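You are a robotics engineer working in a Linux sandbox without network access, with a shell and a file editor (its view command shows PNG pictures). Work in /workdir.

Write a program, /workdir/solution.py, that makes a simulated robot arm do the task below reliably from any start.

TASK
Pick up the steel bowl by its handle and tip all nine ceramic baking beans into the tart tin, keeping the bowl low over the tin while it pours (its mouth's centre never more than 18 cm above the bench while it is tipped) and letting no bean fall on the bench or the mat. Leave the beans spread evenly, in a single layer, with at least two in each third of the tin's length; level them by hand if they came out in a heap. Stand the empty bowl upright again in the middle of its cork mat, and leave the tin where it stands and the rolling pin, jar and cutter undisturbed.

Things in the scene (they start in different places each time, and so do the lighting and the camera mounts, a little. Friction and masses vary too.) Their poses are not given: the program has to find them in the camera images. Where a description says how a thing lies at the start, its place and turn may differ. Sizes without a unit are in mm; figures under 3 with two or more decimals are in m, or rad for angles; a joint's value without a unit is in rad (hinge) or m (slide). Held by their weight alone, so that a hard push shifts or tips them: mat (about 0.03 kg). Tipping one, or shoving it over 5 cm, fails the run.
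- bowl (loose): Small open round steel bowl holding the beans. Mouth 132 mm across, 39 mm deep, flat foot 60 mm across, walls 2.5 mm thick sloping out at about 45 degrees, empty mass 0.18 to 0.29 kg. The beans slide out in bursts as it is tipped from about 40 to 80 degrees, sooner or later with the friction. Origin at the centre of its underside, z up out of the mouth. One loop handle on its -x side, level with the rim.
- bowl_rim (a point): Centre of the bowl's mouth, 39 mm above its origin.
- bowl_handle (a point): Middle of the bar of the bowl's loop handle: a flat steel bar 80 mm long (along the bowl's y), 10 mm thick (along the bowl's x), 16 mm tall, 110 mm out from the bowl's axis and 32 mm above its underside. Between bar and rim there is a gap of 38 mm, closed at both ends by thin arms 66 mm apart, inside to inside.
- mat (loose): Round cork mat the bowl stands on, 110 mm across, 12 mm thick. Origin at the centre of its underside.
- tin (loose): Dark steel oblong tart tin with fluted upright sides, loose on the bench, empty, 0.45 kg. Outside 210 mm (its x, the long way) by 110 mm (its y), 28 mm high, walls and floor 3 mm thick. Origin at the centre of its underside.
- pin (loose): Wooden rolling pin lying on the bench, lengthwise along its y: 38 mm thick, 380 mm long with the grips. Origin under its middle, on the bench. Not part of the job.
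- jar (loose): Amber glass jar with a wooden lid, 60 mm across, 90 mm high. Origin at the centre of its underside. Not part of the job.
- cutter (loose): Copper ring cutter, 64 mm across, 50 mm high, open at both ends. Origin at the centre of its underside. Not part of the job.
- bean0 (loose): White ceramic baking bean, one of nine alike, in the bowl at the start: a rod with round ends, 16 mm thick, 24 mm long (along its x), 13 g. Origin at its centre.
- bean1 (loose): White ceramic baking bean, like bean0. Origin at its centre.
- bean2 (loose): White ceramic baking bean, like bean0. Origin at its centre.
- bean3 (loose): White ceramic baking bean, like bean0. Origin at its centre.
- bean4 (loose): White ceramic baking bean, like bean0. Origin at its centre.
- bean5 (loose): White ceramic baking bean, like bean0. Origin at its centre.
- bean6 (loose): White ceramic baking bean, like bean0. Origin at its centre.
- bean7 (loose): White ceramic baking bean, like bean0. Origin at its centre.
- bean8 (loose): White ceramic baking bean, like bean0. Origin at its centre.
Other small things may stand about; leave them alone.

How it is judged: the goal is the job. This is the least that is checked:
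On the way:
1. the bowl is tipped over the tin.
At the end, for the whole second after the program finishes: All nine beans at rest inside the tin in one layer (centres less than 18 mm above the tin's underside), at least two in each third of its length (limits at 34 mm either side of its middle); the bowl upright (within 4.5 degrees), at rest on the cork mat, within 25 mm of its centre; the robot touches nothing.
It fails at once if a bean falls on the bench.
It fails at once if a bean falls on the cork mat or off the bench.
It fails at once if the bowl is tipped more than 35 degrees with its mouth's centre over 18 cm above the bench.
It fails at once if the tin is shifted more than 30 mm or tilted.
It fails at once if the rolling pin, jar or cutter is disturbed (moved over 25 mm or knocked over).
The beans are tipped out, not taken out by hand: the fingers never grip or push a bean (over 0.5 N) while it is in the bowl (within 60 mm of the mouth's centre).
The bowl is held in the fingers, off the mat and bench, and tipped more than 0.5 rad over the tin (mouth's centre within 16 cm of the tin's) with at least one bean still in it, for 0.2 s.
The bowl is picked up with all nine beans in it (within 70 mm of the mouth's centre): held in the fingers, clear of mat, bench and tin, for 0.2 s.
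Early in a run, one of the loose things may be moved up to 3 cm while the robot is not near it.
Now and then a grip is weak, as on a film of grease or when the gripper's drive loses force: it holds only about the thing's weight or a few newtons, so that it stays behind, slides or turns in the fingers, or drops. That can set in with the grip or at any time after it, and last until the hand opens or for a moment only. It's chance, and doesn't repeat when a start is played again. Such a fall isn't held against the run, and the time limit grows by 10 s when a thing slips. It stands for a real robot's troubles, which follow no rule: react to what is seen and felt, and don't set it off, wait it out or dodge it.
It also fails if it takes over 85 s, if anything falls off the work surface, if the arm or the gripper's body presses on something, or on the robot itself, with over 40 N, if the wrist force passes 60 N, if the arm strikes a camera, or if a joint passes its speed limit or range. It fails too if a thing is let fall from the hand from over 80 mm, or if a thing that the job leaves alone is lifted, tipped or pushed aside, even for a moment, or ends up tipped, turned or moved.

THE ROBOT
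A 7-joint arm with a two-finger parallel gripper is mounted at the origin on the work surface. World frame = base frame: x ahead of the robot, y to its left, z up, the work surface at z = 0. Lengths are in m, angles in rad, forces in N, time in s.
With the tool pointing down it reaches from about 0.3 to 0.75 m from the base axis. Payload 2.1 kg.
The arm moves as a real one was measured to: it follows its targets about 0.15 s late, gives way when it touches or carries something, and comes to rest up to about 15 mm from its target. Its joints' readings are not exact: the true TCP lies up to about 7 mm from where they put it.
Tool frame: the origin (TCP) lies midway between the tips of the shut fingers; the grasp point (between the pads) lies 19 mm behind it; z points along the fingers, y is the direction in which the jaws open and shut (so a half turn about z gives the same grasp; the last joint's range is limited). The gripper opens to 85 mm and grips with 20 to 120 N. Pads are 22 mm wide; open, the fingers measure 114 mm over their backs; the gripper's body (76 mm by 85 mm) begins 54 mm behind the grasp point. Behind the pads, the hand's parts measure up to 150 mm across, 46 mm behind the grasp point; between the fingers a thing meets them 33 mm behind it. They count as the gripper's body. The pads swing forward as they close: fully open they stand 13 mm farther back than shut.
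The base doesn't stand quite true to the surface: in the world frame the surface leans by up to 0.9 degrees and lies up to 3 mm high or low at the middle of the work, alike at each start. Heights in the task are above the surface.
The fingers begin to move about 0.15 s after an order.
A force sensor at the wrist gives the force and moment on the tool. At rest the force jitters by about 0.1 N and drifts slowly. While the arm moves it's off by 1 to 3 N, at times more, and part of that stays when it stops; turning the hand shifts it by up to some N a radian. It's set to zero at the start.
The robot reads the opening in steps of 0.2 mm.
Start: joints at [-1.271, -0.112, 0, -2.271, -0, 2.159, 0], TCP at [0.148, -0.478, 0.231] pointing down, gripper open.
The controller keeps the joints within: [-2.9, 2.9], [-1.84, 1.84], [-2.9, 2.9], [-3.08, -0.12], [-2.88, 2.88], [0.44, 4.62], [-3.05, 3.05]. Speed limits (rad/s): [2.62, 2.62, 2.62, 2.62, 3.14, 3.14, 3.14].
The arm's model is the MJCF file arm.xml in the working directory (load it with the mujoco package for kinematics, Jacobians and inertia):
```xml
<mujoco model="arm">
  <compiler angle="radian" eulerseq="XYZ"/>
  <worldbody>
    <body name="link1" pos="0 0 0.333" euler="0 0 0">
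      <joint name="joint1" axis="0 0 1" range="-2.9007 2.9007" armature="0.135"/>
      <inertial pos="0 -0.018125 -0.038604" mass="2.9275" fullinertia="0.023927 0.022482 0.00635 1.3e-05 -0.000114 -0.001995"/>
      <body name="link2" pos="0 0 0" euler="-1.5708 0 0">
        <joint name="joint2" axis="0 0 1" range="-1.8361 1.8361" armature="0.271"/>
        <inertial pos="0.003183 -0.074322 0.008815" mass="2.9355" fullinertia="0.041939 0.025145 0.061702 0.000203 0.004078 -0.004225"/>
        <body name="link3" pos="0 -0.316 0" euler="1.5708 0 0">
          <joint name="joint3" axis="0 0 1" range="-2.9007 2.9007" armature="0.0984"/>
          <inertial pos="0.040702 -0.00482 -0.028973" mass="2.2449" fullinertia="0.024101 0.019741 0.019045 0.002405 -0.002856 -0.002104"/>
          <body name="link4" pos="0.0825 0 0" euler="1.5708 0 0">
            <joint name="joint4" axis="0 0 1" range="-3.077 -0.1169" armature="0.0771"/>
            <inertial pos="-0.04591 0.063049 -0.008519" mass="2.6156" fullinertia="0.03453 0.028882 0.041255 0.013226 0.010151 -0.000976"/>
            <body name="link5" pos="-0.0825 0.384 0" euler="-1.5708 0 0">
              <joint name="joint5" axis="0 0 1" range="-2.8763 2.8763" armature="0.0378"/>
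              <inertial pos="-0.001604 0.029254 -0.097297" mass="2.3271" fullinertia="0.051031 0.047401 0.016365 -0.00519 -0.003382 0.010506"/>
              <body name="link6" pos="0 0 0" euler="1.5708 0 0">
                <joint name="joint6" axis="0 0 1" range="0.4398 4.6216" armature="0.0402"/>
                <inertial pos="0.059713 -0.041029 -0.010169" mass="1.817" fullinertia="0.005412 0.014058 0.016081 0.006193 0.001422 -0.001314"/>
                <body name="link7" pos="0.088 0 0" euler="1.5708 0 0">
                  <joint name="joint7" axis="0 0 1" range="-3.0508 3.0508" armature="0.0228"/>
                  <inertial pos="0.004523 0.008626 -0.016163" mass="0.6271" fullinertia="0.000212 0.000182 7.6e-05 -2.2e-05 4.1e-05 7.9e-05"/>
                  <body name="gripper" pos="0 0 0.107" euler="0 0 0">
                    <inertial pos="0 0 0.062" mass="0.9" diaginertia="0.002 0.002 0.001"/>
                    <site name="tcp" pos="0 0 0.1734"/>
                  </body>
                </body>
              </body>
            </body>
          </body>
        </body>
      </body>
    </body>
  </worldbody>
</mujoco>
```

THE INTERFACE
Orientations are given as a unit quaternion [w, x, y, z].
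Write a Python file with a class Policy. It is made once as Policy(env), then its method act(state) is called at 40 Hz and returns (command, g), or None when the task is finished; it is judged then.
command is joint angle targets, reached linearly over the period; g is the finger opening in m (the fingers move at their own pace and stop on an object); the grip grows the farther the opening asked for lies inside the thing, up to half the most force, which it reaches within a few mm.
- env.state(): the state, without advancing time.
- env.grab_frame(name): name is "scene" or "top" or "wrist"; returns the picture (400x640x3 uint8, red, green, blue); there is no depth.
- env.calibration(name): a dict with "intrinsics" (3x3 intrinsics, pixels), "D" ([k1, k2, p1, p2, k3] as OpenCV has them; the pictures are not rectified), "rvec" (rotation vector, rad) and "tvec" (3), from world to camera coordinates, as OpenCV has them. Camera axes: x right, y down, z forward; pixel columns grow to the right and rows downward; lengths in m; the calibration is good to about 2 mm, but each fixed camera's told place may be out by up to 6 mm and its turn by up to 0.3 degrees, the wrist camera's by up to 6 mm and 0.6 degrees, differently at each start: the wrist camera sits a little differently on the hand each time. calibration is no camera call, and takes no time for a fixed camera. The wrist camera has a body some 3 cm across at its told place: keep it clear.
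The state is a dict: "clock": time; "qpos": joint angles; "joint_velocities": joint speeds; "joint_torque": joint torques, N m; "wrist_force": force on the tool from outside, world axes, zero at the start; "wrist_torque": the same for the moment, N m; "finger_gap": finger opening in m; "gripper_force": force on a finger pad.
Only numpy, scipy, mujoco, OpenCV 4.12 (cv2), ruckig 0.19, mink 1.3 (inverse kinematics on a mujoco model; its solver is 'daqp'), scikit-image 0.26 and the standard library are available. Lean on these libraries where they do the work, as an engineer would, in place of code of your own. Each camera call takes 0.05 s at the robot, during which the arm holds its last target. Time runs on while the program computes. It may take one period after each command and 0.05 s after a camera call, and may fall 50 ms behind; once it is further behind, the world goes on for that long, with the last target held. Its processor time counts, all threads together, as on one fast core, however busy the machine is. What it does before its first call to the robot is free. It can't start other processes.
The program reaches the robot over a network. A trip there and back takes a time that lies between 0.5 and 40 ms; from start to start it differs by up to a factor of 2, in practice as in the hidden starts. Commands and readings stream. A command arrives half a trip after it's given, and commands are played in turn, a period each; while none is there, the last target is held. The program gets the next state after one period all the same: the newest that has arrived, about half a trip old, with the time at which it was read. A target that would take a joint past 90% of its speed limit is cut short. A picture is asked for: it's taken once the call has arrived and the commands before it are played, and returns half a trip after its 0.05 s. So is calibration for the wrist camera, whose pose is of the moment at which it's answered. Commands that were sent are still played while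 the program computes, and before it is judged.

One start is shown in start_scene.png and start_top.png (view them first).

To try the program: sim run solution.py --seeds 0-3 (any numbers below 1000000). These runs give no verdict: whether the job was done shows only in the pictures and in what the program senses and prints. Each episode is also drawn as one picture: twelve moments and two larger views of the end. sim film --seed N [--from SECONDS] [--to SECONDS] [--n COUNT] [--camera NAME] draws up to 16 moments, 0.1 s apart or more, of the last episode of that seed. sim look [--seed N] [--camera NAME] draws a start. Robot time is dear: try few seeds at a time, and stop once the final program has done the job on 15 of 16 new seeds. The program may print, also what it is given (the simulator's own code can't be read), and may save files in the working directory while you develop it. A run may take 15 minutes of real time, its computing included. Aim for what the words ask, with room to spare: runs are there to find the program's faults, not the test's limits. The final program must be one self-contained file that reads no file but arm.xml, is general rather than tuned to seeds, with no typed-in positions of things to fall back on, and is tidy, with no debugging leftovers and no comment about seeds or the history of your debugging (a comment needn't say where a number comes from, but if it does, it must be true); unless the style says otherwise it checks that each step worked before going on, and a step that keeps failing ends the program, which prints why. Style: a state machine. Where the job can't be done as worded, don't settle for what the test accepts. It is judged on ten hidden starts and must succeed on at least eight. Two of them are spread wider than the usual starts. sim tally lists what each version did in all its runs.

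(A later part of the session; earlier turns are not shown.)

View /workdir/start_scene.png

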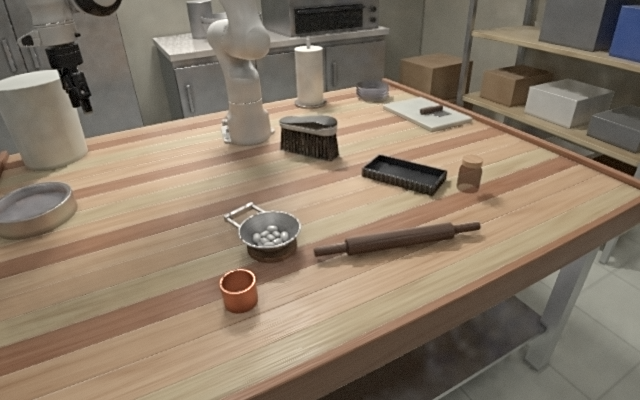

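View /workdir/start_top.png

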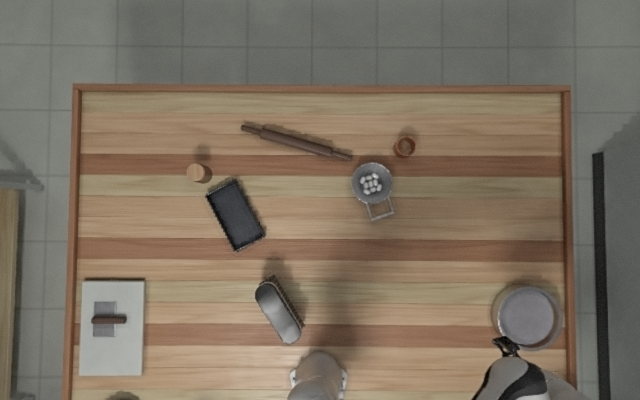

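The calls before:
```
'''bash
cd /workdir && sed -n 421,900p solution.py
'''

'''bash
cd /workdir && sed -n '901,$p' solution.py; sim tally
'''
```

```text
            step = mink.solve_ik(self.config, [self.reach, self.posture], 1.0, "daqp", 1e-6, limits=self.limits)
            self.config.integrate_inplace(step, 1.0)
            miss = np.abs(self.reach.compute_error(self.config)).max()
            if miss < tolerance:
                break
        return self.config.q.copy() if miss < 0.004 else None

    def solve_afresh(self, target):
        """Joint angles for the target with the elbow up, wherever the arm is now; or None."""
        bearing = np.arctan2(target[1, 3], target[0, 3])
        last = np.clip(wrap(bearing - yaw_of(target)), JOINT_LOW[6], JOINT_HIGH[6])
        return self.solve(target, np.array([bearing, 0.3, 0, -2.0, 0, 2.3, last]))

    def solve_path(self, targets, q, tolerance=3e-4):
        path = [q]
        for target in targets:
            path.append(self.solve(target, path[-1], tolerance))
            if path[-1] is None:
                return None
        return np.array(path)

    def command(self, reference, speed, acceleration, q):
        """The target that gives the torque the motion needs, with a slow trim for load and what else is left."""
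        self.references.append(reference)
        errors = np.array(self.references)[:self.LAG[1] + 1 - self.LAG[0]] - q
        error = np.clip(errors[np.argmin((errors ** 2).sum(1))], -0.015, 0.015)
        self.trim = np.clip(self.trim + 2.0 * DT * error, -0.06, 0.06)
        self.config.update(q)
        J = self.config.get_frame_jacobian("gripper", "body")
        torque = (self.config.get_inertia_matrix() @ acceleration
                  + (self.JOINT_DAMPING + J.T @ self.FLANGE_DAMPING @ J) @ speed
                  + self.FRICTION * np.tanh((speed + 2.5 * error) / 0.02))
        stiffness = self.JOINT_STIFFNESS + J.T @ self.FLANGE_STIFFNESS @ J
        return reference + 0.2 * error + self.trim + np.linalg.solve(stiffness, torque)


def timed(path, durations, ramp=0.35):
    """Angles, speeds and accelerations, a period apart, along a joint path whose steps take the given times."""
    durations = np.maximum(np.maximum(durations, 1e-3), np.max(np.abs(np.diff(path, axis=0)) / JOINT_SPEED, axis=1))
    knots = np.r_[0, np.cumsum(durations)]
    request, progress = ruckig.InputParameter(1), ruckig.Trajectory(1)
    request.target_position, request.max_velocity = [knots[-1]], [1.0]
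    request.max_acceleration, request.max_jerk = [1 / ramp], [10 / ramp]
    ruckig.Ruckig(1).calculate(request, progress)
    times = np.arange(DT, progress.duration + DT, DT)
    samples = PchipInterpolator(knots, path)([progress.at_time(t)[0][0] for t in times])
    samples = gaussian_filter1d(np.pad(samples, ((2, 4), (0, 0)), "edge"), 2, axis=0, mode="nearest")
    samples[-1] = path[-1]
    speeds = np.gradient(samples, DT, axis=0)
    return zip(samples, speeds, np.gradient(speeds, DT, axis=0))


# ---------------------------------------------------------------- the pour

LOOK_HEIGHT = 0.125  # of the fingertips, when the hand looks or travels
CARRY_LOW, CARRY_HIGH = 0.048, 0.115  # heights of the bowl's underside
GRIP_DEPTH = 0.017  # from the fingertips to the middle of the bar
# Tilt in degrees, the lip's place along the tin, and seconds from the start. The beans run on some way beyond the lip,
# so it starts near the middle and draws back to the near end while most of them come out.
POUR = np.array([(0, 0.080, 0.0), (32, 0.020, 1.0), (42, 0.020, 1.5), (48, 0.015, 2.4), (56, -0.078, 4.6),
                 (70, -0.078, 6.4), (90, -0.070, 7.4)])


def grip_on_handle(flip, lean):
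    """The hand in the bowl's frame: jaws across the bar, leaning along it."""
    return (pose(BAR_CENTRE, X * lean) @ hand_down([0, 0, 0], flip * np.pi / 2)) @ pose(Z * GRIP_DEPTH)


def pouring(trough, spout, tilt, along):
    """The bowl tipped along the trough's x, over the point of its rim at bearing `spout`, just clear of the tin."""
    foot_below_lip = max(0.0, BOWL_DEPTH * np.cos(tilt) - (BOWL_RADIUS - BOWL_FOOT) * np.sin(tilt))
    lip = pose([along, 0, TIN_SIZE[2] + 0.008 + foot_below_lip], Y * tilt)
    return trough @ lip @ pose([-BOWL_RADIUS, 0, -BOWL_DEPTH]) @ pose(rotvec=-Z * spout)


def raised(T, z):
    """The pose stood upright at height z."""
    return pose([*T[:2, 3], z], Z * yaw_of(T))


def plan_carry(obstacles, start, end, grip, bench):
    """Upright poses of the bowl from above one place to above another: low, unless something is in the way."""
    for height in (CARRY_LOW, CARRY_HIGH):
        first, last = raised(start, bench + height), raised(end, bench + height)
        way = [first] + between(first, last, step=0.04, turn=0.25)
        balls = np.vstack([place_balls(BOWL_BALLS, way), place_balls(HAND_BALLS, [T @ grip for T in way])])
        if obstacles.clearance(balls) > 0.008:
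            break
    return way


class PourPlan:
    """One way to hold the bowl and to tip it."""

    def __init__(self, flip, lean, end, spout):
        self.grip, self.end, self.spout = grip_on_handle(flip, lean), end, spout
        self.q_lookout = None

    def lookout(self, bowl):
        """The hand turned as it will grip, drawn back to where the fingers leave the camera a clear view."""
        beside = bowl @ self.grip @ pose(X * 0.04)
        return leaning_out(beside @ pose(Z * (LOOK_HEIGHT - beside[2, 3]) / beside[2, 2]), beside[:3, 3], 0.70)

    def bowl_at(self, tin, time):
        degrees, along = (np.interp(time, POUR[:, 2], POUR[:, k]) for k in (0, 1))
        return pouring(tin @ pose(rotvec=Z * self.end), self.spout, np.radians(degrees), along)

    def cost(self, arm, obstacles, bowl, tin, q):
        """Seconds of motion, plus penalties for coming near things or joint limits and for carrying high."""
        self.q_lookout = arm.solve_afresh(self.lookout(bowl))
        if self.q_lookout is None:
            return np.inf
        way = plan_carry(obstacles, bowl, self.bowl_at(tin, 0), self.grip, tin[2, 3])
        pour = [self.bowl_at(tin, time) for time in (0, 0.5, *POUR[1:, 2])]
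        hands = [T @ self.grip for T in [bowl] + way[::2] + pour]
        path = arm.solve_path(hands, self.q_lookout, tolerance=0.003)
        if path is None:
            return np.inf
        balls = place_balls(HAND_BALLS, hands)
        from_base = np.min(np.linalg.norm(balls[:, :2], axis=1) - balls[:, 3]) - 0.14
        room = min(obstacles.clearance(balls), from_base)
        spare = np.minimum(path - JOINT_LOW, JOINT_HIGH - path).min()
        seconds = np.max(np.abs(np.diff(np.vstack([q, path]), axis=0)) / JOINT_SPEED, axis=1).sum()
        high = way[0][2, 3] > tin[2, 3] + CARRY_LOW + 0.01
        return seconds + 150 * max(0, 0.04 - room) + 100 * max(0, 0.3 - spare) ** 2 + 1.5 * high


def plan_pour(arm, obstacles, bowl, tin, q):
    # The hand leans away from the spout, so that it passes through upright during the pour.
    styles = np.radians([(30, 90), (30, 60), (15, 90), (10, 70), (0, 50), (0, 20)])
    plans = [PourPlan(flip, side * lean, end, side * spout)
             for flip in (1, -1) for side in (1, -1) for end in (0, np.pi) for lean, spout in styles]
    plans = [p for p in plans if abs(wrap(yaw_of(p.bowl_at(tin, 0)) - yaw_of(bowl))) < np.radians(150)]
    costs = [p.cost(arm, obstacles, bowl, tin, q) for p in plans]
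    return plans[np.argmin(costs)] if np.isfinite(min(costs)) else None


# ---------------------------------------------------------------- levelling

EDGE_MARGIN = 0.004  # a bean this near the limit between two thirds counts for neither


def thirds_of(beans):
    """For each bean 0, 1 or 2, or -1 if it lies too near a limit to be sure."""
    return np.where(np.abs(np.abs(beans[:, 0]) - THIRD) < EDGE_MARGIN, -1, np.digitize(beans[:, 0], [-THIRD, THIRD]))


def counts_of(beans):
    return np.array([np.sum(thirds_of(beans) == k) for k in range(3)])


def heaped(beans):
    """Which beans overlap others, seen from above, more than they could if they all lay on the floor."""
    axes = bean_axes(beans)
    apart = np.linalg.norm(axes[:, None, :, None] - axes[None, :, None, :], axis=-1).min(axis=(2, 3))
    np.fill_diagonal(apart, np.inf)
    return (apart.min(axis=1) < 0.013) | ((apart < 0.0147).sum(axis=1) >= 2)


def finger_room(grasps, beans):
    """For grasps (x, y, bearing of the jaws, opening): the fingers' clearances from the walls and from the beans."""
    centre, half = grasps[:, :2], grasps[:, 3] / 2
    jaw = np.c_[np.cos(grasps[:, 2]), np.sin(grasps[:, 2])]
    pad = jaw[:, ::-1] * [-1, 1]
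    extent = np.abs(jaw) * (half + FINGER_THICKNESS)[:, None] + np.abs(pad) * PAD_WIDTH / 2
    offsets = bean_axes(beans).reshape(1, -1, 2) - centre[:, None]
    beyond_jaw = np.abs((offsets * jaw[:, None]).sum(-1)) - (half + PAD_THICKNESS + 0.001)[:, None]
    beyond_pad = np.abs((offsets * pad[:, None]).sum(-1)) - PAD_WIDTH / 2
    apart = np.hypot(np.maximum(beyond_jaw, 0), np.maximum(beyond_pad, 0)) - BEAN_RADIUS
    return np.min(TIN_INSIDE - np.abs(centre) - extent, axis=1), apart.min(axis=1, initial=1.0)


def width_across(bean, bearing):
    return 2 * (BEAN_RADIUS + BEAN_HALF_AXIS * np.abs(np.cos(bearing - bean[2])))


def grasps_on(bean, bearings):
    """Ways to straddle a bean, with the play each leaves and its awkwardness (a length, to set against the play)."""
    bearing, play, aside = np.array(list(itertools.product(
        bearings, (0.002, 0.0035, 0.005), (-0.006, -0.003, 0, 0.003, 0.006)))).T
    width = width_across(bean, bearing)
    grasps = np.c_[bean[0] - aside * np.sin(bearing), bean[1] + aside * np.cos(bearing), bearing, width + 2 * play]
    return grasps, play, 0.2 * np.abs(aside) + 0.2 * (width - 2 * BEAN_RADIUS)


def free_place(grasp, bean, others, third, bearings):
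    """The grasp moved, and perhaps turned, so that its bean lies in a third, far from the walls and the other beans."""
    span = (-0.016, 0.016) if third == 1 else np.array([0.052, 0.085]) * (third - 1)
    spots = np.array(list(itertools.product(np.linspace(*span, 9), np.linspace(-0.034, 0.034, 17))))
    options = []
    for bearing in bearings[np.abs(bearings - grasp[2]) < 1.6]:
        turn = pose(rotvec=Z * (bearing - grasp[2]))[:2, :2]
        opening = width_across(bean, grasp[2]) + 0.005
        places = np.c_[spots + turn @ (grasp[:2] - bean[:2]), np.tile([bearing, opening], (len(spots), 1))]
        from_walls, from_beans = finger_room(places, others)
        axes = spots[:, None] + (bean_axes(bean)[0] - bean[:2]) @ turn.T
        apart = np.min([off_bean(axes, other).min(axis=1) for other in others], axis=0) - BEAN_RADIUS
        merit = (np.min([apart, from_beans + 0.004, 2 * from_walls], axis=0) - (from_walls < 0.004)
                 - 0.1 * np.abs(spots[:, 0] - np.mean(span)) - 0.003 * abs(bearing - grasp[2]))
        options.append((merit.max(), places[merit.argmax()]))
    return max(options, key=lambda o: o[0])[1]


def plan_levelling(beans, handy, failed, can_reach):
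    """The next bean to move, as (grasp, place, clearance) in the tin's frame, or None.

    The jaws stay within a quarter turn of the bearing `handy`. `failed` lists grasps that did not work.
    """
    bearings = handy + wrap(np.radians(np.arange(0, 180, 15)) - handy, np.pi)
    thirds, counts, heap = thirds_of(beans), counts_of(beans), heaped(beans)
    needy = np.argmin(counts)
    movable = heap if heap.any() else (thirds < 0) | (counts[thirds] > counts[needy] + 1)
    options = []
    for k in np.flatnonzero(movable):
        others = np.delete(beans, k, axis=0)
        grasps, play, awkward = grasps_on(beans[k], bearings)
        from_walls, from_beans = finger_room(grasps, others)
        room = np.minimum(play, np.minimum(from_walls, from_beans))
        merit = room - awkward - (from_walls < 0.002) - 0.005 * abs(beans[k, 0] - (needy - 1) * 2 * THIRD)
        merit += 0.001 * counts[thirds[k]] * (thirds[k] >= 0) + 0.005 * (thirds[k] < 0) - 0.002 * k * heap.any()
        for bad in failed:
            near = np.linalg.norm(grasps[:, :2] - bad[:2], axis=1) < 0.012
            merit -= 0.004 * near * (1 + (np.abs(wrap(grasps[:, 2] - bad[2], np.pi)) < 0.5))
        options += [(merit[i], k, grasps[i], room[i]) for i in np.argsort(-merit)[:40] if merit[i] > -0.5]
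    for _, k, grasp, room in sorted(options, key=lambda o: -o[0]):
        if can_reach(grasp):
            others = np.delete(beans, k, axis=0)
            place = free_place(grasp, beans[k], others, np.argmin(counts_of(others)), bearings)
            if can_reach(place):
                return grasp, place, room
    return None


# ---------------------------------------------------------------- the state machine

HANDLE_GAP = 0.034  # leaves the inner finger as far from the bar as from the rim
BAR_HELD = (0.0065, 0.012)  # finger gaps that mean the bar lies flat between the pads
FIRM_GRIP, FORCE_LIMIT = 30.0, 25.0
TIME_LIMIT, SLIP_ALLOWANCE, BEAN_MOVE_TIME = 85.0, 10.0, 8.0
ATTEMPTS = 4


class GiveUp(Exception):
    """The job cannot go on."""


class Slipped(Exception):
    """The bowl is no longer held as it was."""


class Policy:
    """Each state is a generator that yields once per control period and returns the next state.

    survey > inspect_tin > approach > grip > lift > carry > pour > bring_back > set_down > check_bowl > inspect_beans,
    which alternates with move_bean until the beans lie evenly. A slip leads through recover and search back to approach.
    """

    def __init__(self, env):
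        self.env = env
        self.arm = Arm()
        self.opening = OPEN
        self.speed = self.acceleration = np.zeros(7)
        self.failures = Counter()
        self.failed_grasps = []
        self.holding = self.firm = self.poured = self.beans_in_bowl = False
        self.mat = None
        self.steps = self.run()

    def act(self, state):
        self.state = state
        if not next(self.steps, False):
            return None
        return self.arm.command(self.reference, self.speed, self.acceleration, self.state["qpos"]), self.opening

    def run(self):
        self.reference = self.state["qpos"].copy()
        self.calibrations = {name: self.env.calibration(name) for name in ("top", "scene", "wrist")}
        self.mount = np.linalg.inv(self.hand()) @ camera_pose(self.calibrations["wrist"])
        current = self.survey
        try:
            while current is not None:
                self.say(current.__name__)
                try:
                    current = yield from current()
                except Slipped as slip:
                    self.holding = self.firm = False
                    current = self.retry(self.recover, f"the bowl slipped: {slip}")
        except GiveUp as reason:
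            self.say(f"giving up: {reason}")

    def retry(self, state, reason):
        self.failures[state.__name__] += 1
        if self.failures[state.__name__] >= ATTEMPTS:
            raise GiveUp(f"{reason}, after {ATTEMPTS} attempts")
        self.say(reason)
        return state

    def say(self, text):
        print(f"{self.state['clock']:5.1f} s  {text}")

    # ---- sensing

    def hand(self):
        return self.arm.hand(self.state["qpos"])

    def look(self, name):
        image = self.env.grab_frame(name)
        self.state = self.env.state()
        if name != "wrist":
            return View(image, self.calibrations[name])
        view = View(image, self.calibrations[name], self.hand() @ self.mount)
        view.hide(fingers(self.state["finger_gap"]), self.hand())
        return view

    def touch(self, newtons):
        """A test for the hand being pushed up, compared with now."""
        before = self.state["wrist_force"][2]
        return lambda: self.state["wrist_force"][2] - before > newtons

    def see_bowl(self, guess, reach):
        view = self.look("wrist")
        view.hide(TIN, self.tin)
        return fit_outline(view, BOWL, fit_outline(view, BOWL, guess, UPRIGHT, reach)[0], FREE, 0)

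    def bar_held(self):
        return BAR_HELD[0] < self.state["finger_gap"] < BAR_HELD[1]

    def held_bowl(self):
        return self.hand() @ np.linalg.inv(self.grip_now)

    def measure_hold(self):
        """Measure how the bowl lies in the hand, against the bench; returns how far it is from where it should be."""
        view, expected = self.look("wrist"), np.linalg.inv(self.grip_now)
        view.hide(TIN, self.tin)
        view.camera = self.mount
        seen, share = fit_outline(view, BOWL, expected, BETWEEN_PADS, 16)
        if share < 0.75:
            return 0.0
        self.grip_now = np.linalg.inv(seen)
        return np.linalg.norm(apply(seen, BOWL[0]) - apply(expected, BOWL[0]), axis=1).max()

    def notice_shift(self):
        """Look whether the bowl has turned or slid between the pads, and allow for it if so."""
        view = self.look("wrist")
        view.camera = self.mount
        slipped = find_slipped_bowl(view, np.linalg.inv(self.grip_now))
        if slipped is not None:
            self.grip_now = np.linalg.inv(slipped)
        return slipped is not None

    def check_hold(self):
        if self.notice_shift():
            raise Slipped("it has shifted between the pads")

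    def follow_tin(self):
        """Allow for any move that the scene camera has seen the tin make since the hand looked at it."""
        view = self.look("scene")
        if self.holding:
            as_seen = pose(self.tin_in_scene[:3, 3] - self.tin[:3, 3])
            view.hide([np.vstack([*BOWL, ring(BOWL_FOOT + 0.01, -0.005)])], as_seen @ self.held_bowl())
            view.hide([box(-Z * 0.15, [0.1, 0.13, 0.3])], as_seen @ self.hand())
        seen, share = refit_tin(view, self.tin_in_scene)
        shift, turn = seen[:3, 3] - self.tin_in_scene[:3, 3], wrap(yaw_of(seen) - yaw_of(self.tin_in_scene))
        if share > 0.8 and 0.009 < np.linalg.norm(shift) + 0.1 * abs(turn) < 0.07:
            self.say(f"the tin has moved {1000 * np.linalg.norm(shift):.0f} mm")
            self.tin, self.tin_in_scene = pose(shift) @ self.tin @ pose(rotvec=Z * turn), seen

    def follow_mat(self):
        guess = pose(self.mat[:3, 3] - self.scene_error)
        seen, share = find_mat(self.look("scene"), guess)
        if share > 0.55:
            self.mat[:3, 3] = seen[:3, 3] + self.scene_error

    # ---- moving

    def tick(self):
        yield True
        if self.holding and not self.bar_held():
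            raise Slipped(f"the fingers are {1000 * self.state['finger_gap']:.0f} mm apart")
        if self.holding and self.firm and self.state["gripper_force"] < FIRM_GRIP:
            raise Slipped("the grip has gone slack")

    def wait(self, seconds, until=lambda: False):
        for _ in range(round(seconds / DT)):
            yield from self.tick()
            if until():
                return True
        return False

    def settle(self, tolerance=0.004, seconds=0.9):
        goal = self.arm.hand(self.reference)[:3, 3]
        yield from self.wait(seconds, lambda: np.linalg.norm(self.hand()[:3, 3] - goal) < tolerance
                             and np.abs(self.state["joint_velocities"]).max() < 0.03)

    def play(self, samples, until=lambda: False):
        """Run a motion; returns False if it was cut short by `until`."""
        allowed = max(FORCE_LIMIT, np.linalg.norm(self.state["wrist_force"]) + 10)
        try:
            for self.reference, self.speed, self.acceleration in samples:
                yield from self.tick()
                if until():
                    self.reference = self.state["qpos"].copy()
                    return False
                if np.linalg.norm(self.state["wrist_force"]) > allowed:
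                    raise GiveUp("the hand ran into something")
        finally:
            self.speed = self.acceleration = np.zeros(7)
        return True

    def joint_path(self, targets):
        path = self.arm.solve_path(targets, self.reference)
        if path is None:
            raise GiveUp("the arm cannot reach where it has to go")
        return path

    def move(self, *targets, speed=0.25, until=lambda: False):
        """Move the hand in straight lines through the targets."""
        poses = [self.arm.hand(self.reference)]
        for target in targets:
            poses += between(poses[-1], target)
        lengths = np.linalg.norm(np.diff([T[:3, 3] for T in poses], axis=0), axis=1)
        return (yield from self.play(timed(self.joint_path(poses[1:]), lengths / speed), until))

    def travel(self, target, near=None):
        """Take the empty hand to a target at look height or above, over the top of everything."""
        goal = self.arm.solve_afresh(target) if near is None else self.arm.solve(target, near)
        if goal is None:
            raise GiveUp("the arm cannot reach a place to look from")
        here = self.arm.hand(self.reference)
        if here[2, 3] < LOOK_HEIGHT - 0.015:
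            yield from self.move(pose(Z * (LOOK_HEIGHT - here[2, 3])) @ here)
        path = np.linspace(self.reference, goal, 14)
        for q in path[1:-1]:
            hand = self.arm.hand(q)
            dip = LOOK_HEIGHT - 0.01 - hand[2, 3]
            if dip > 0 and (lifted := self.arm.solve(pose(Z * dip) @ hand, q)) is not None:
                q[:] = lifted
        yield from self.play(timed(path, 0.02, ramp=0.5))
        yield from self.settle()

    def looking_at(self, T, height):
        """The hand pointing down with the camera above T, and the picture's long side along T's x."""
        bearing = np.arctan2(T[1, 3], T[0, 3])
        yaw = bearing + wrap(yaw_of(T) + np.pi / 2 - bearing, np.pi)
        return leaning_out(hand_down([*T[:2, 3], height], yaw) @ pose(X * 0.052), T[:3, 3], 0.68)

    def handy_bearing(self):
        """A bearing of the jaws in the tin's frame, between where the hand looks from and the last joint's middle."""
        bearing = np.arctan2(self.tin[1, 3], self.tin[0, 3])
        return bearing + wrap(yaw_of(self.looking_at(self.tin, 0)) - bearing) / 2 - yaw_of(self.tin) - np.pi / 2

    def over_bean(self, grasp, height):
        """The hand at a grasp in the tin, fingertips at a height above its floor."""
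        place = apply(self.tin, [*grasp[:2], TIN_WALL + height])
        return leaning_out(hand_down(place, yaw_of(self.tin) + grasp[2] + np.pi / 2), place, 0.765)

    # ---- states

    def survey(self):
        """Find everything roughly, from the top camera."""
        yield from self.tick()
        view = self.look("top")
        self.tin, tin_share = find_tin(view)
        self.bowl, bowl_share = fit_outline(view, BOWL, find_bowl(view, MAT_HEIGHT), FLAT, 2)
        if tin_share < 0.6 or bowl_share < 0.5:
            yield from self.wait(0.5)
            return self.retry(self.survey, "the top camera does not show both the tin and the bowl")
        self.obstacles = Obstacles(view, self.tin, self.bowl)
        return self.inspect_tin

    def inspect_tin(self):
        """Find the wrist camera's true place on the hand from the open pads, then measure the tin with it."""
        yield from self.travel(self.looking_at(self.tin, LOOK_HEIGHT))
        view = self.look("wrist")
        on_hand = View(view.image, self.calibrations["wrist"], self.mount)
        pads, pads_share = fit_outline(on_hand, OPEN_PADS, np.eye(4), [0, 1, 2], 20)
        if pads_share < 0.4 or np.linalg.norm(pads[:3, 3]) > 0.012:
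            self.tin = self.tin @ pose(Y * 0.015)
            return self.retry(self.inspect_tin, "the pads do not stand out in the wrist picture")
        self.mount = np.linalg.inv(pads) @ self.mount
```

```text
        view.camera = self.hand() @ self.mount
        self.tin, share = fit_outline(view, TIN, self.tin, UPRIGHT, 56)
        if share < 0.7:
            return self.retry(self.inspect_tin, "the tin is not where the top camera saw it")
        self.tin_in_scene, _ = refit_tin(self.look("scene"), self.tin)
        return self.approach

    def approach(self):
        """Choose how to hold and tip the bowl, and bring the open fingers to just above its handle."""
        self.opening = HANDLE_GAP
        self.plan = plan_pour(self.arm, self.obstacles, self.bowl, self.tin, self.reference)
        if self.plan is None:
            raise GiveUp("there is no way to pour that the arm can reach")
        yield from self.travel(self.plan.lookout(self.bowl), self.plan.q_lookout)
        bowl, share = self.see_bowl(self.bowl, 56)
        if share < 0.65:
            return self.retry(self.search, "the bowl is not where it was thought to be")
        if self.mat is None:
            self.mat = bowl @ pose(-Z * MAT_HEIGHT)
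            self.scene_error = bowl[:3, 3] - fit_outline(self.look("scene"), BOWL, bowl, FLAT, 14)[0][:3, 3]
        yield from self.move(bowl @ self.plan.grip @ pose(-Z * 0.045))
        yield from self.settle()
        self.bowl, share = self.see_bowl(bowl, 8)
        if share < 0.6:
            self.bowl = bowl
            return self.retry(self.search, "the handle is not under the fingers")
        return self.grip

    def grip(self):
        if not (yield from self.move(self.bowl @ self.plan.grip, speed=0.07, until=self.touch(4))):
            return self.retry(self.release, "the fingers touched something on the way to the handle")
        yield from self.settle(0.002, 0.5)
        self.opening = 0.0
        yield from self.wait(0.8, lambda: self.state["gripper_force"] > 50)
        yield from self.wait(0.1)
        if self.state["gripper_force"] < FIRM_GRIP or not self.bar_held():
            return self.retry(self.release, "the fingers have no firm hold of the handle")
        self.grip_now, self.holding, self.firm = self.plan.grip, True, True
        return self.lift

    def lift(self):
        """Lift the bowl, and see that it came along without sliding or turning."""
        clear = pose(Z * 0.02) @ self.bowl
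        level = raised(self.bowl, max(clear[2, 3], self.tin[2, 3] + CARRY_LOW))
        yield from self.move(clear @ self.grip_now, level @ self.grip_now, speed=0.08)
        yield from self.wait(0.2)
        if self.measure_hold() > 0.009:
            raise Slipped("it moved in the fingers as it was lifted")
        self.follow_tin()
        return self.bring_back if self.poured else self.carry

    def carry_to(self, end):
        way = plan_carry(self.obstacles, self.held_bowl(), end, self.grip_now, self.tin[2, 3])
        yield from self.move(*(T @ self.grip_now for T in way), speed=0.22)
        yield from self.wait(0.15)

    def carry(self):
        yield from self.carry_to(self.plan.bowl_at(self.tin, 0))
        self.check_hold()
        self.follow_tin()
        self.follow_mat()
        yield from self.move(self.plan.bowl_at(self.tin, 0) @ self.grip_now, speed=0.12)
        return self.pour

    def pour(self):
        """Tip the bowl in stages, with a look at the hold between them, and right it again."""
        times = np.arange(0, POUR[-1, 2] + 0.01, 0.1)
        bowls = [self.plan.bowl_at(self.tin, t) for t in times]
        path = self.joint_path([T @ self.grip_now for T in bowls[1:]])
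        stages = np.searchsorted(times, POUR[[0, 2, 4, -1], 2] - 0.01)
        for start, end in zip(stages, stages[1:]):
            yield from self.play(timed(path[start:end + 1], 0.1))
            self.check_hold()
        yield from self.wait(0.4)
        self.poured = True
        tipped = np.diff([tilt_of(T) for T in bowls])
        shifted = np.linalg.norm(np.diff([T[:3, 3] for T in bowls], axis=0), axis=1)
        yield from self.play(timed(path[::-1], np.maximum(tipped / 1.1, shifted / 0.2)[::-1]))
        self.check_hold()
        return self.bring_back

    def bring_back(self):
        self.follow_mat()
        yield from self.carry_to(self.mat)
        self.measure_hold()
        return self.set_down

    def set_down(self):
        """Lower the bowl until the mat takes its weight."""
        yield from self.move(pose(Z * (MAT_HEIGHT + 0.010)) @ self.mat @ self.grip_now, speed=0.12)
        yield from self.wait(0.15)
        self.holding = False
        yield from self.move(pose(Z * (MAT_HEIGHT - 0.012)) @ self.mat @ self.grip_now, speed=0.02,
                             until=self.touch(1.8))
        self.bowl = self.held_bowl()
        yield from self.withdraw()
        return self.check_bowl

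    def withdraw(self):
        self.opening = HANDLE_GAP
        yield from self.wait(0.7, lambda: self.state["finger_gap"] > HANDLE_GAP - 0.004)
        back = self.arm.hand(self.reference) @ pose(-Z * 0.045)
        yield from self.move(back, pose(Z * max(0, LOOK_HEIGHT - back[2, 3])) @ back, speed=0.2)

    def check_bowl(self):
        yield from self.settle(0.008)
        view = self.look("wrist")
        bowl, share = fit_outline(view, BOWL, self.bowl, FREE, 20)
        off_centre = np.linalg.norm(bowl[:2, 3] - self.mat[:2, 3])
        self.say(f"the bowl stands {1000 * off_centre:.0f} mm off the mat's centre, tilted {np.degrees(tilt_of(bowl)):.0f} deg")
        if share < 0.6 or off_centre > 0.015 or tilt_of(bowl) > 0.12:
            return self.retry(self.search, "the bowl does not stand properly on the mat")
        self.bowl = bowl
        self.beans_in_bowl = any(np.hypot(x, y) < 0.025 for x, y, _ in find_beans(view, bowl, contrast=50))
        return self.inspect_beans if self.poured else self.approach

    def recover(self):
        """Take a bowl that is still clamped back to its mat for a new grip; set one that dangles down where it is."""
        self.bowl = self.held_bowl()
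        yield from self.wait(0.4)
        if self.bar_held() and self.state["gripper_force"] > 1:
            self.holding = True
            self.notice_shift()
            return self.bring_back
        if self.state["finger_gap"] > BAR_HELD[0]:
            drop = apply(self.bowl, BAR_CENTRE)[2] - BAR_CENTRE[2] - self.tin[2, 3]
            yield from self.move(pose(-Z * drop) @ self.arm.hand(self.reference), speed=0.05, until=self.touch(5))
        return self.release

    def release(self):
        yield from self.withdraw()
        return self.search

    def search(self):
        """Look for the bowl from higher up, around where it was last."""
        self.opening = HANDLE_GAP
        yield from self.travel(self.looking_at(self.bowl, LOOK_HEIGHT + 0.08 + 0.02 * self.failures["search"]))
        view = self.look("wrist")
        self.follow_tin()
        view.hide(TIN, self.tin)
        bowl, _ = fit_outline(view, BOWL, find_bowl(view, self.tin[2, 3] + 0.006), UPRIGHT, 10)
        bowl, share = fit_outline(view, BOWL, bowl, FREE, 4)
        if share < 0.6:
            self.bowl = raised(self.bowl, 0) @ pose(rotvec=Z * np.pi / 2)
            return self.retry(self.search, "the bowl is not to be seen")
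        self.bowl = bowl
        on_mat = self.poured and np.linalg.norm(bowl[:2, 3] - self.mat[:2, 3]) < 0.015 and tilt_of(bowl) < 0.12
        return self.inspect_beans if on_mat else self.approach

    def inspect_beans(self):
        """Count the beans in each third, and decide whether one should be moved."""
        shifted = self.tin @ pose(X * 0.04 * (0, 1, -1, 0)[self.failures["inspect_beans"]])
        target = self.looking_at(shifted, LOOK_HEIGHT)
        if np.linalg.norm(self.hand()[:2, 3] - self.tin[:2, 3]) < 0.12 and self.hand()[2, 3] < 0.06:
            here = self.arm.hand(self.reference)
            yield from self.move(pose(Z * 0.04) @ here, target)
            yield from self.settle()
        else:
            yield from self.travel(target)
        view = self.look("wrist")
        tin, share = fit_outline(view, TIN, self.tin, FREE, 30)
        if share < 0.7:
            return self.retry(self.inspect_beans, "the tin is not to be seen")
        self.tin, beans = tin, find_beans(view, tin)
        if len(beans) < BEANS and self.beans_in_bowl and not self.failures["approach"]:
            self.poured = False
            return self.retry(self.approach, "there are still beans in the bowl")
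        if len(beans) != BEANS and self.failures["inspect_beans"] < 2:
            return self.retry(self.inspect_beans, f"{len(beans)} beans are to be seen in the tin")
        if len(beans) < 6:
            raise GiveUp(f"only {len(beans)} beans are to be seen in the tin")
        return self.decide(beans[:BEANS])

    def decide(self, beans):
        """Two beans in each third are a must; three are worth a move if there is time and room for it."""
        counts, heap = counts_of(beans), heaped(beans).any()
        self.say(f"beans per third: {counts}" + (", in a heap" if heap else ""))
        self.next_move = plan_levelling(beans, self.handy_bearing(), self.failed_grasps, self.can_reach)
        time_left = TIME_LIMIT - self.state["clock"]
        if counts.min() >= 2 and not heap:
            room_needed = 0.0015 if counts.max() < 5 else -0.001
            easy = self.next_move is not None and self.next_move[2] > room_needed and len(self.failed_grasps) < 2
            if counts.min() < 3 and easy and time_left > BEAN_MOVE_TIME + 5:
                return self.move_bean
            if len(beans) < BEANS:
                raise GiveUp(f"only {len(beans)} beans are to be seen in the tin")
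            self.say("done")
            return None
        if len(self.failed_grasps) > ATTEMPTS:
            raise GiveUp("the beans are not level, and the fingers keep missing them")
        if self.next_move is None:
            raise GiveUp("the beans are not level, and none of those to be moved can be reached")
        if time_left + SLIP_ALLOWANCE * (self.failures["recover"] > 0) < BEAN_MOVE_TIME:
            raise GiveUp("the beans are not level, and time is up")
        return self.move_bean

    def can_reach(self, grasp):
        hand = self.over_bean(grasp, 0)
        balls = place_balls(HAND_BALLS, [hand])
        from_bowl = cKDTree(apply(self.bowl, np.vstack(BOWL))).query(balls[:, :3])[0] - balls[:, 3]
        return min(self.obstacles.clearance(balls), from_bowl.min()) > 0.006 and self.arm.solve_afresh(hand) is not None

    def move_bean(self):
        grasp, place, _ = self.next_move
        self.opening = grasp[3]
        yield from self.move(self.over_bean(grasp, 0.06), self.over_bean(grasp, 0.032))
        yield from self.settle(0.002, 0.6)
        tin, share = fit_outline(self.look("wrist"), TIN, self.tin, UPRIGHT, 8)
        if share > 0.4 and np.linalg.norm(tin[:3, 3] - self.tin[:3, 3]) < 0.007:
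            self.tin = tin
        yield from self.move(self.over_bean(grasp, 0.026), self.over_bean(grasp, 0.002), speed=0.05, until=self.touch(4))
        yield from self.settle(0.002, 0.4)
        if self.hand()[2, 3] - self.over_bean(grasp, 0)[2, 3] > 0.018:
            return self.drop_grasp("the fingers did not get down beside the bean")
        self.opening = 0.012
        if not (yield from self.wait(0.6, lambda: self.state["gripper_force"] > 10)):
            self.opening = grasp[3]
            return self.drop_grasp("the fingers missed the bean")
        yield from self.move(self.over_bean(grasp, 0.029), self.over_bean(place, 0.029), speed=0.16)
        yield from self.move(self.over_bean(place, 0.003), speed=0.06, until=self.touch(4))
        yield from self.wait(0.1)
        self.opening = max(place[3], self.state["finger_gap"] + 0.007)
        yield from self.wait(0.3)
        return self.inspect_beans

    def drop_grasp(self, reason):
        self.failed_grasps.append(self.next_move[0])
        self.say(reason)
        return self.inspect_beans
version 1, dev/probe0.py: 3 runs, on seeds 0-2; peak wrist force 0 N, highest fall 0 mm, largest shift of a thing to be left alone 0 mm
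version 2, dev/probe1.py: 2 runs, on seeds 0,4; peak wrist force 1 N, highest fall 0 mm, largest shift of a thing to be left alone 0 mm
version 3, dev/logged.py: 2 runs, on seeds 1,7; peak wrist force 62 N, highest fall 690 mm, largest shift of a thing to be left alone 0 mm
version 4, dev/logged.py: 1 runs, on seeds 1; peak wrist force 4 N, highest fall 21 mm, largest shift of a thing to be left alone 0 mm
version 5, dev/logged.py: 3 runs, on seeds 2,4,10; peak wrist force 5 N, highest fall 0 mm, largest shift of a thing to be left alone 0 mm
version 6, dev/logged.py: 3 runs, on seeds 2,4,10; peak wrist force 6 N, highest fall 26 mm, largest shift of a thing to be left alone 10 mm
version 7, dev/logged.py: 4 runs, on seeds 3,5-6,8; peak wrist force 9 N, highest fall 24 mm, largest shift of a thing to be left alone 7 mm
version 8, dev/fault9.py: 1 runs, on seeds 9; peak wrist force 6 N, highest fall 16 mm, largest shift of a thing to be left alone 2 mm
version 9, dev/fault11.py: 1 runs, on seeds 11; peak wrist force 8 N, highest fall 25 mm, largest shift of a thing to be left alone 8 mm
version 10, dev/fault12.py: 1 runs, on seeds 12; peak wrist force 7 N, highest fall 49 mm, largest shift of a thing to be left alone 0 mm
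version 11, dev/fault13.py: 1 runs, on seeds 13; peak wrist force 9 N, highest fall 23 mm, largest shift of a thing to be left alone 13 mm
The program as it stands hasn't run.
```

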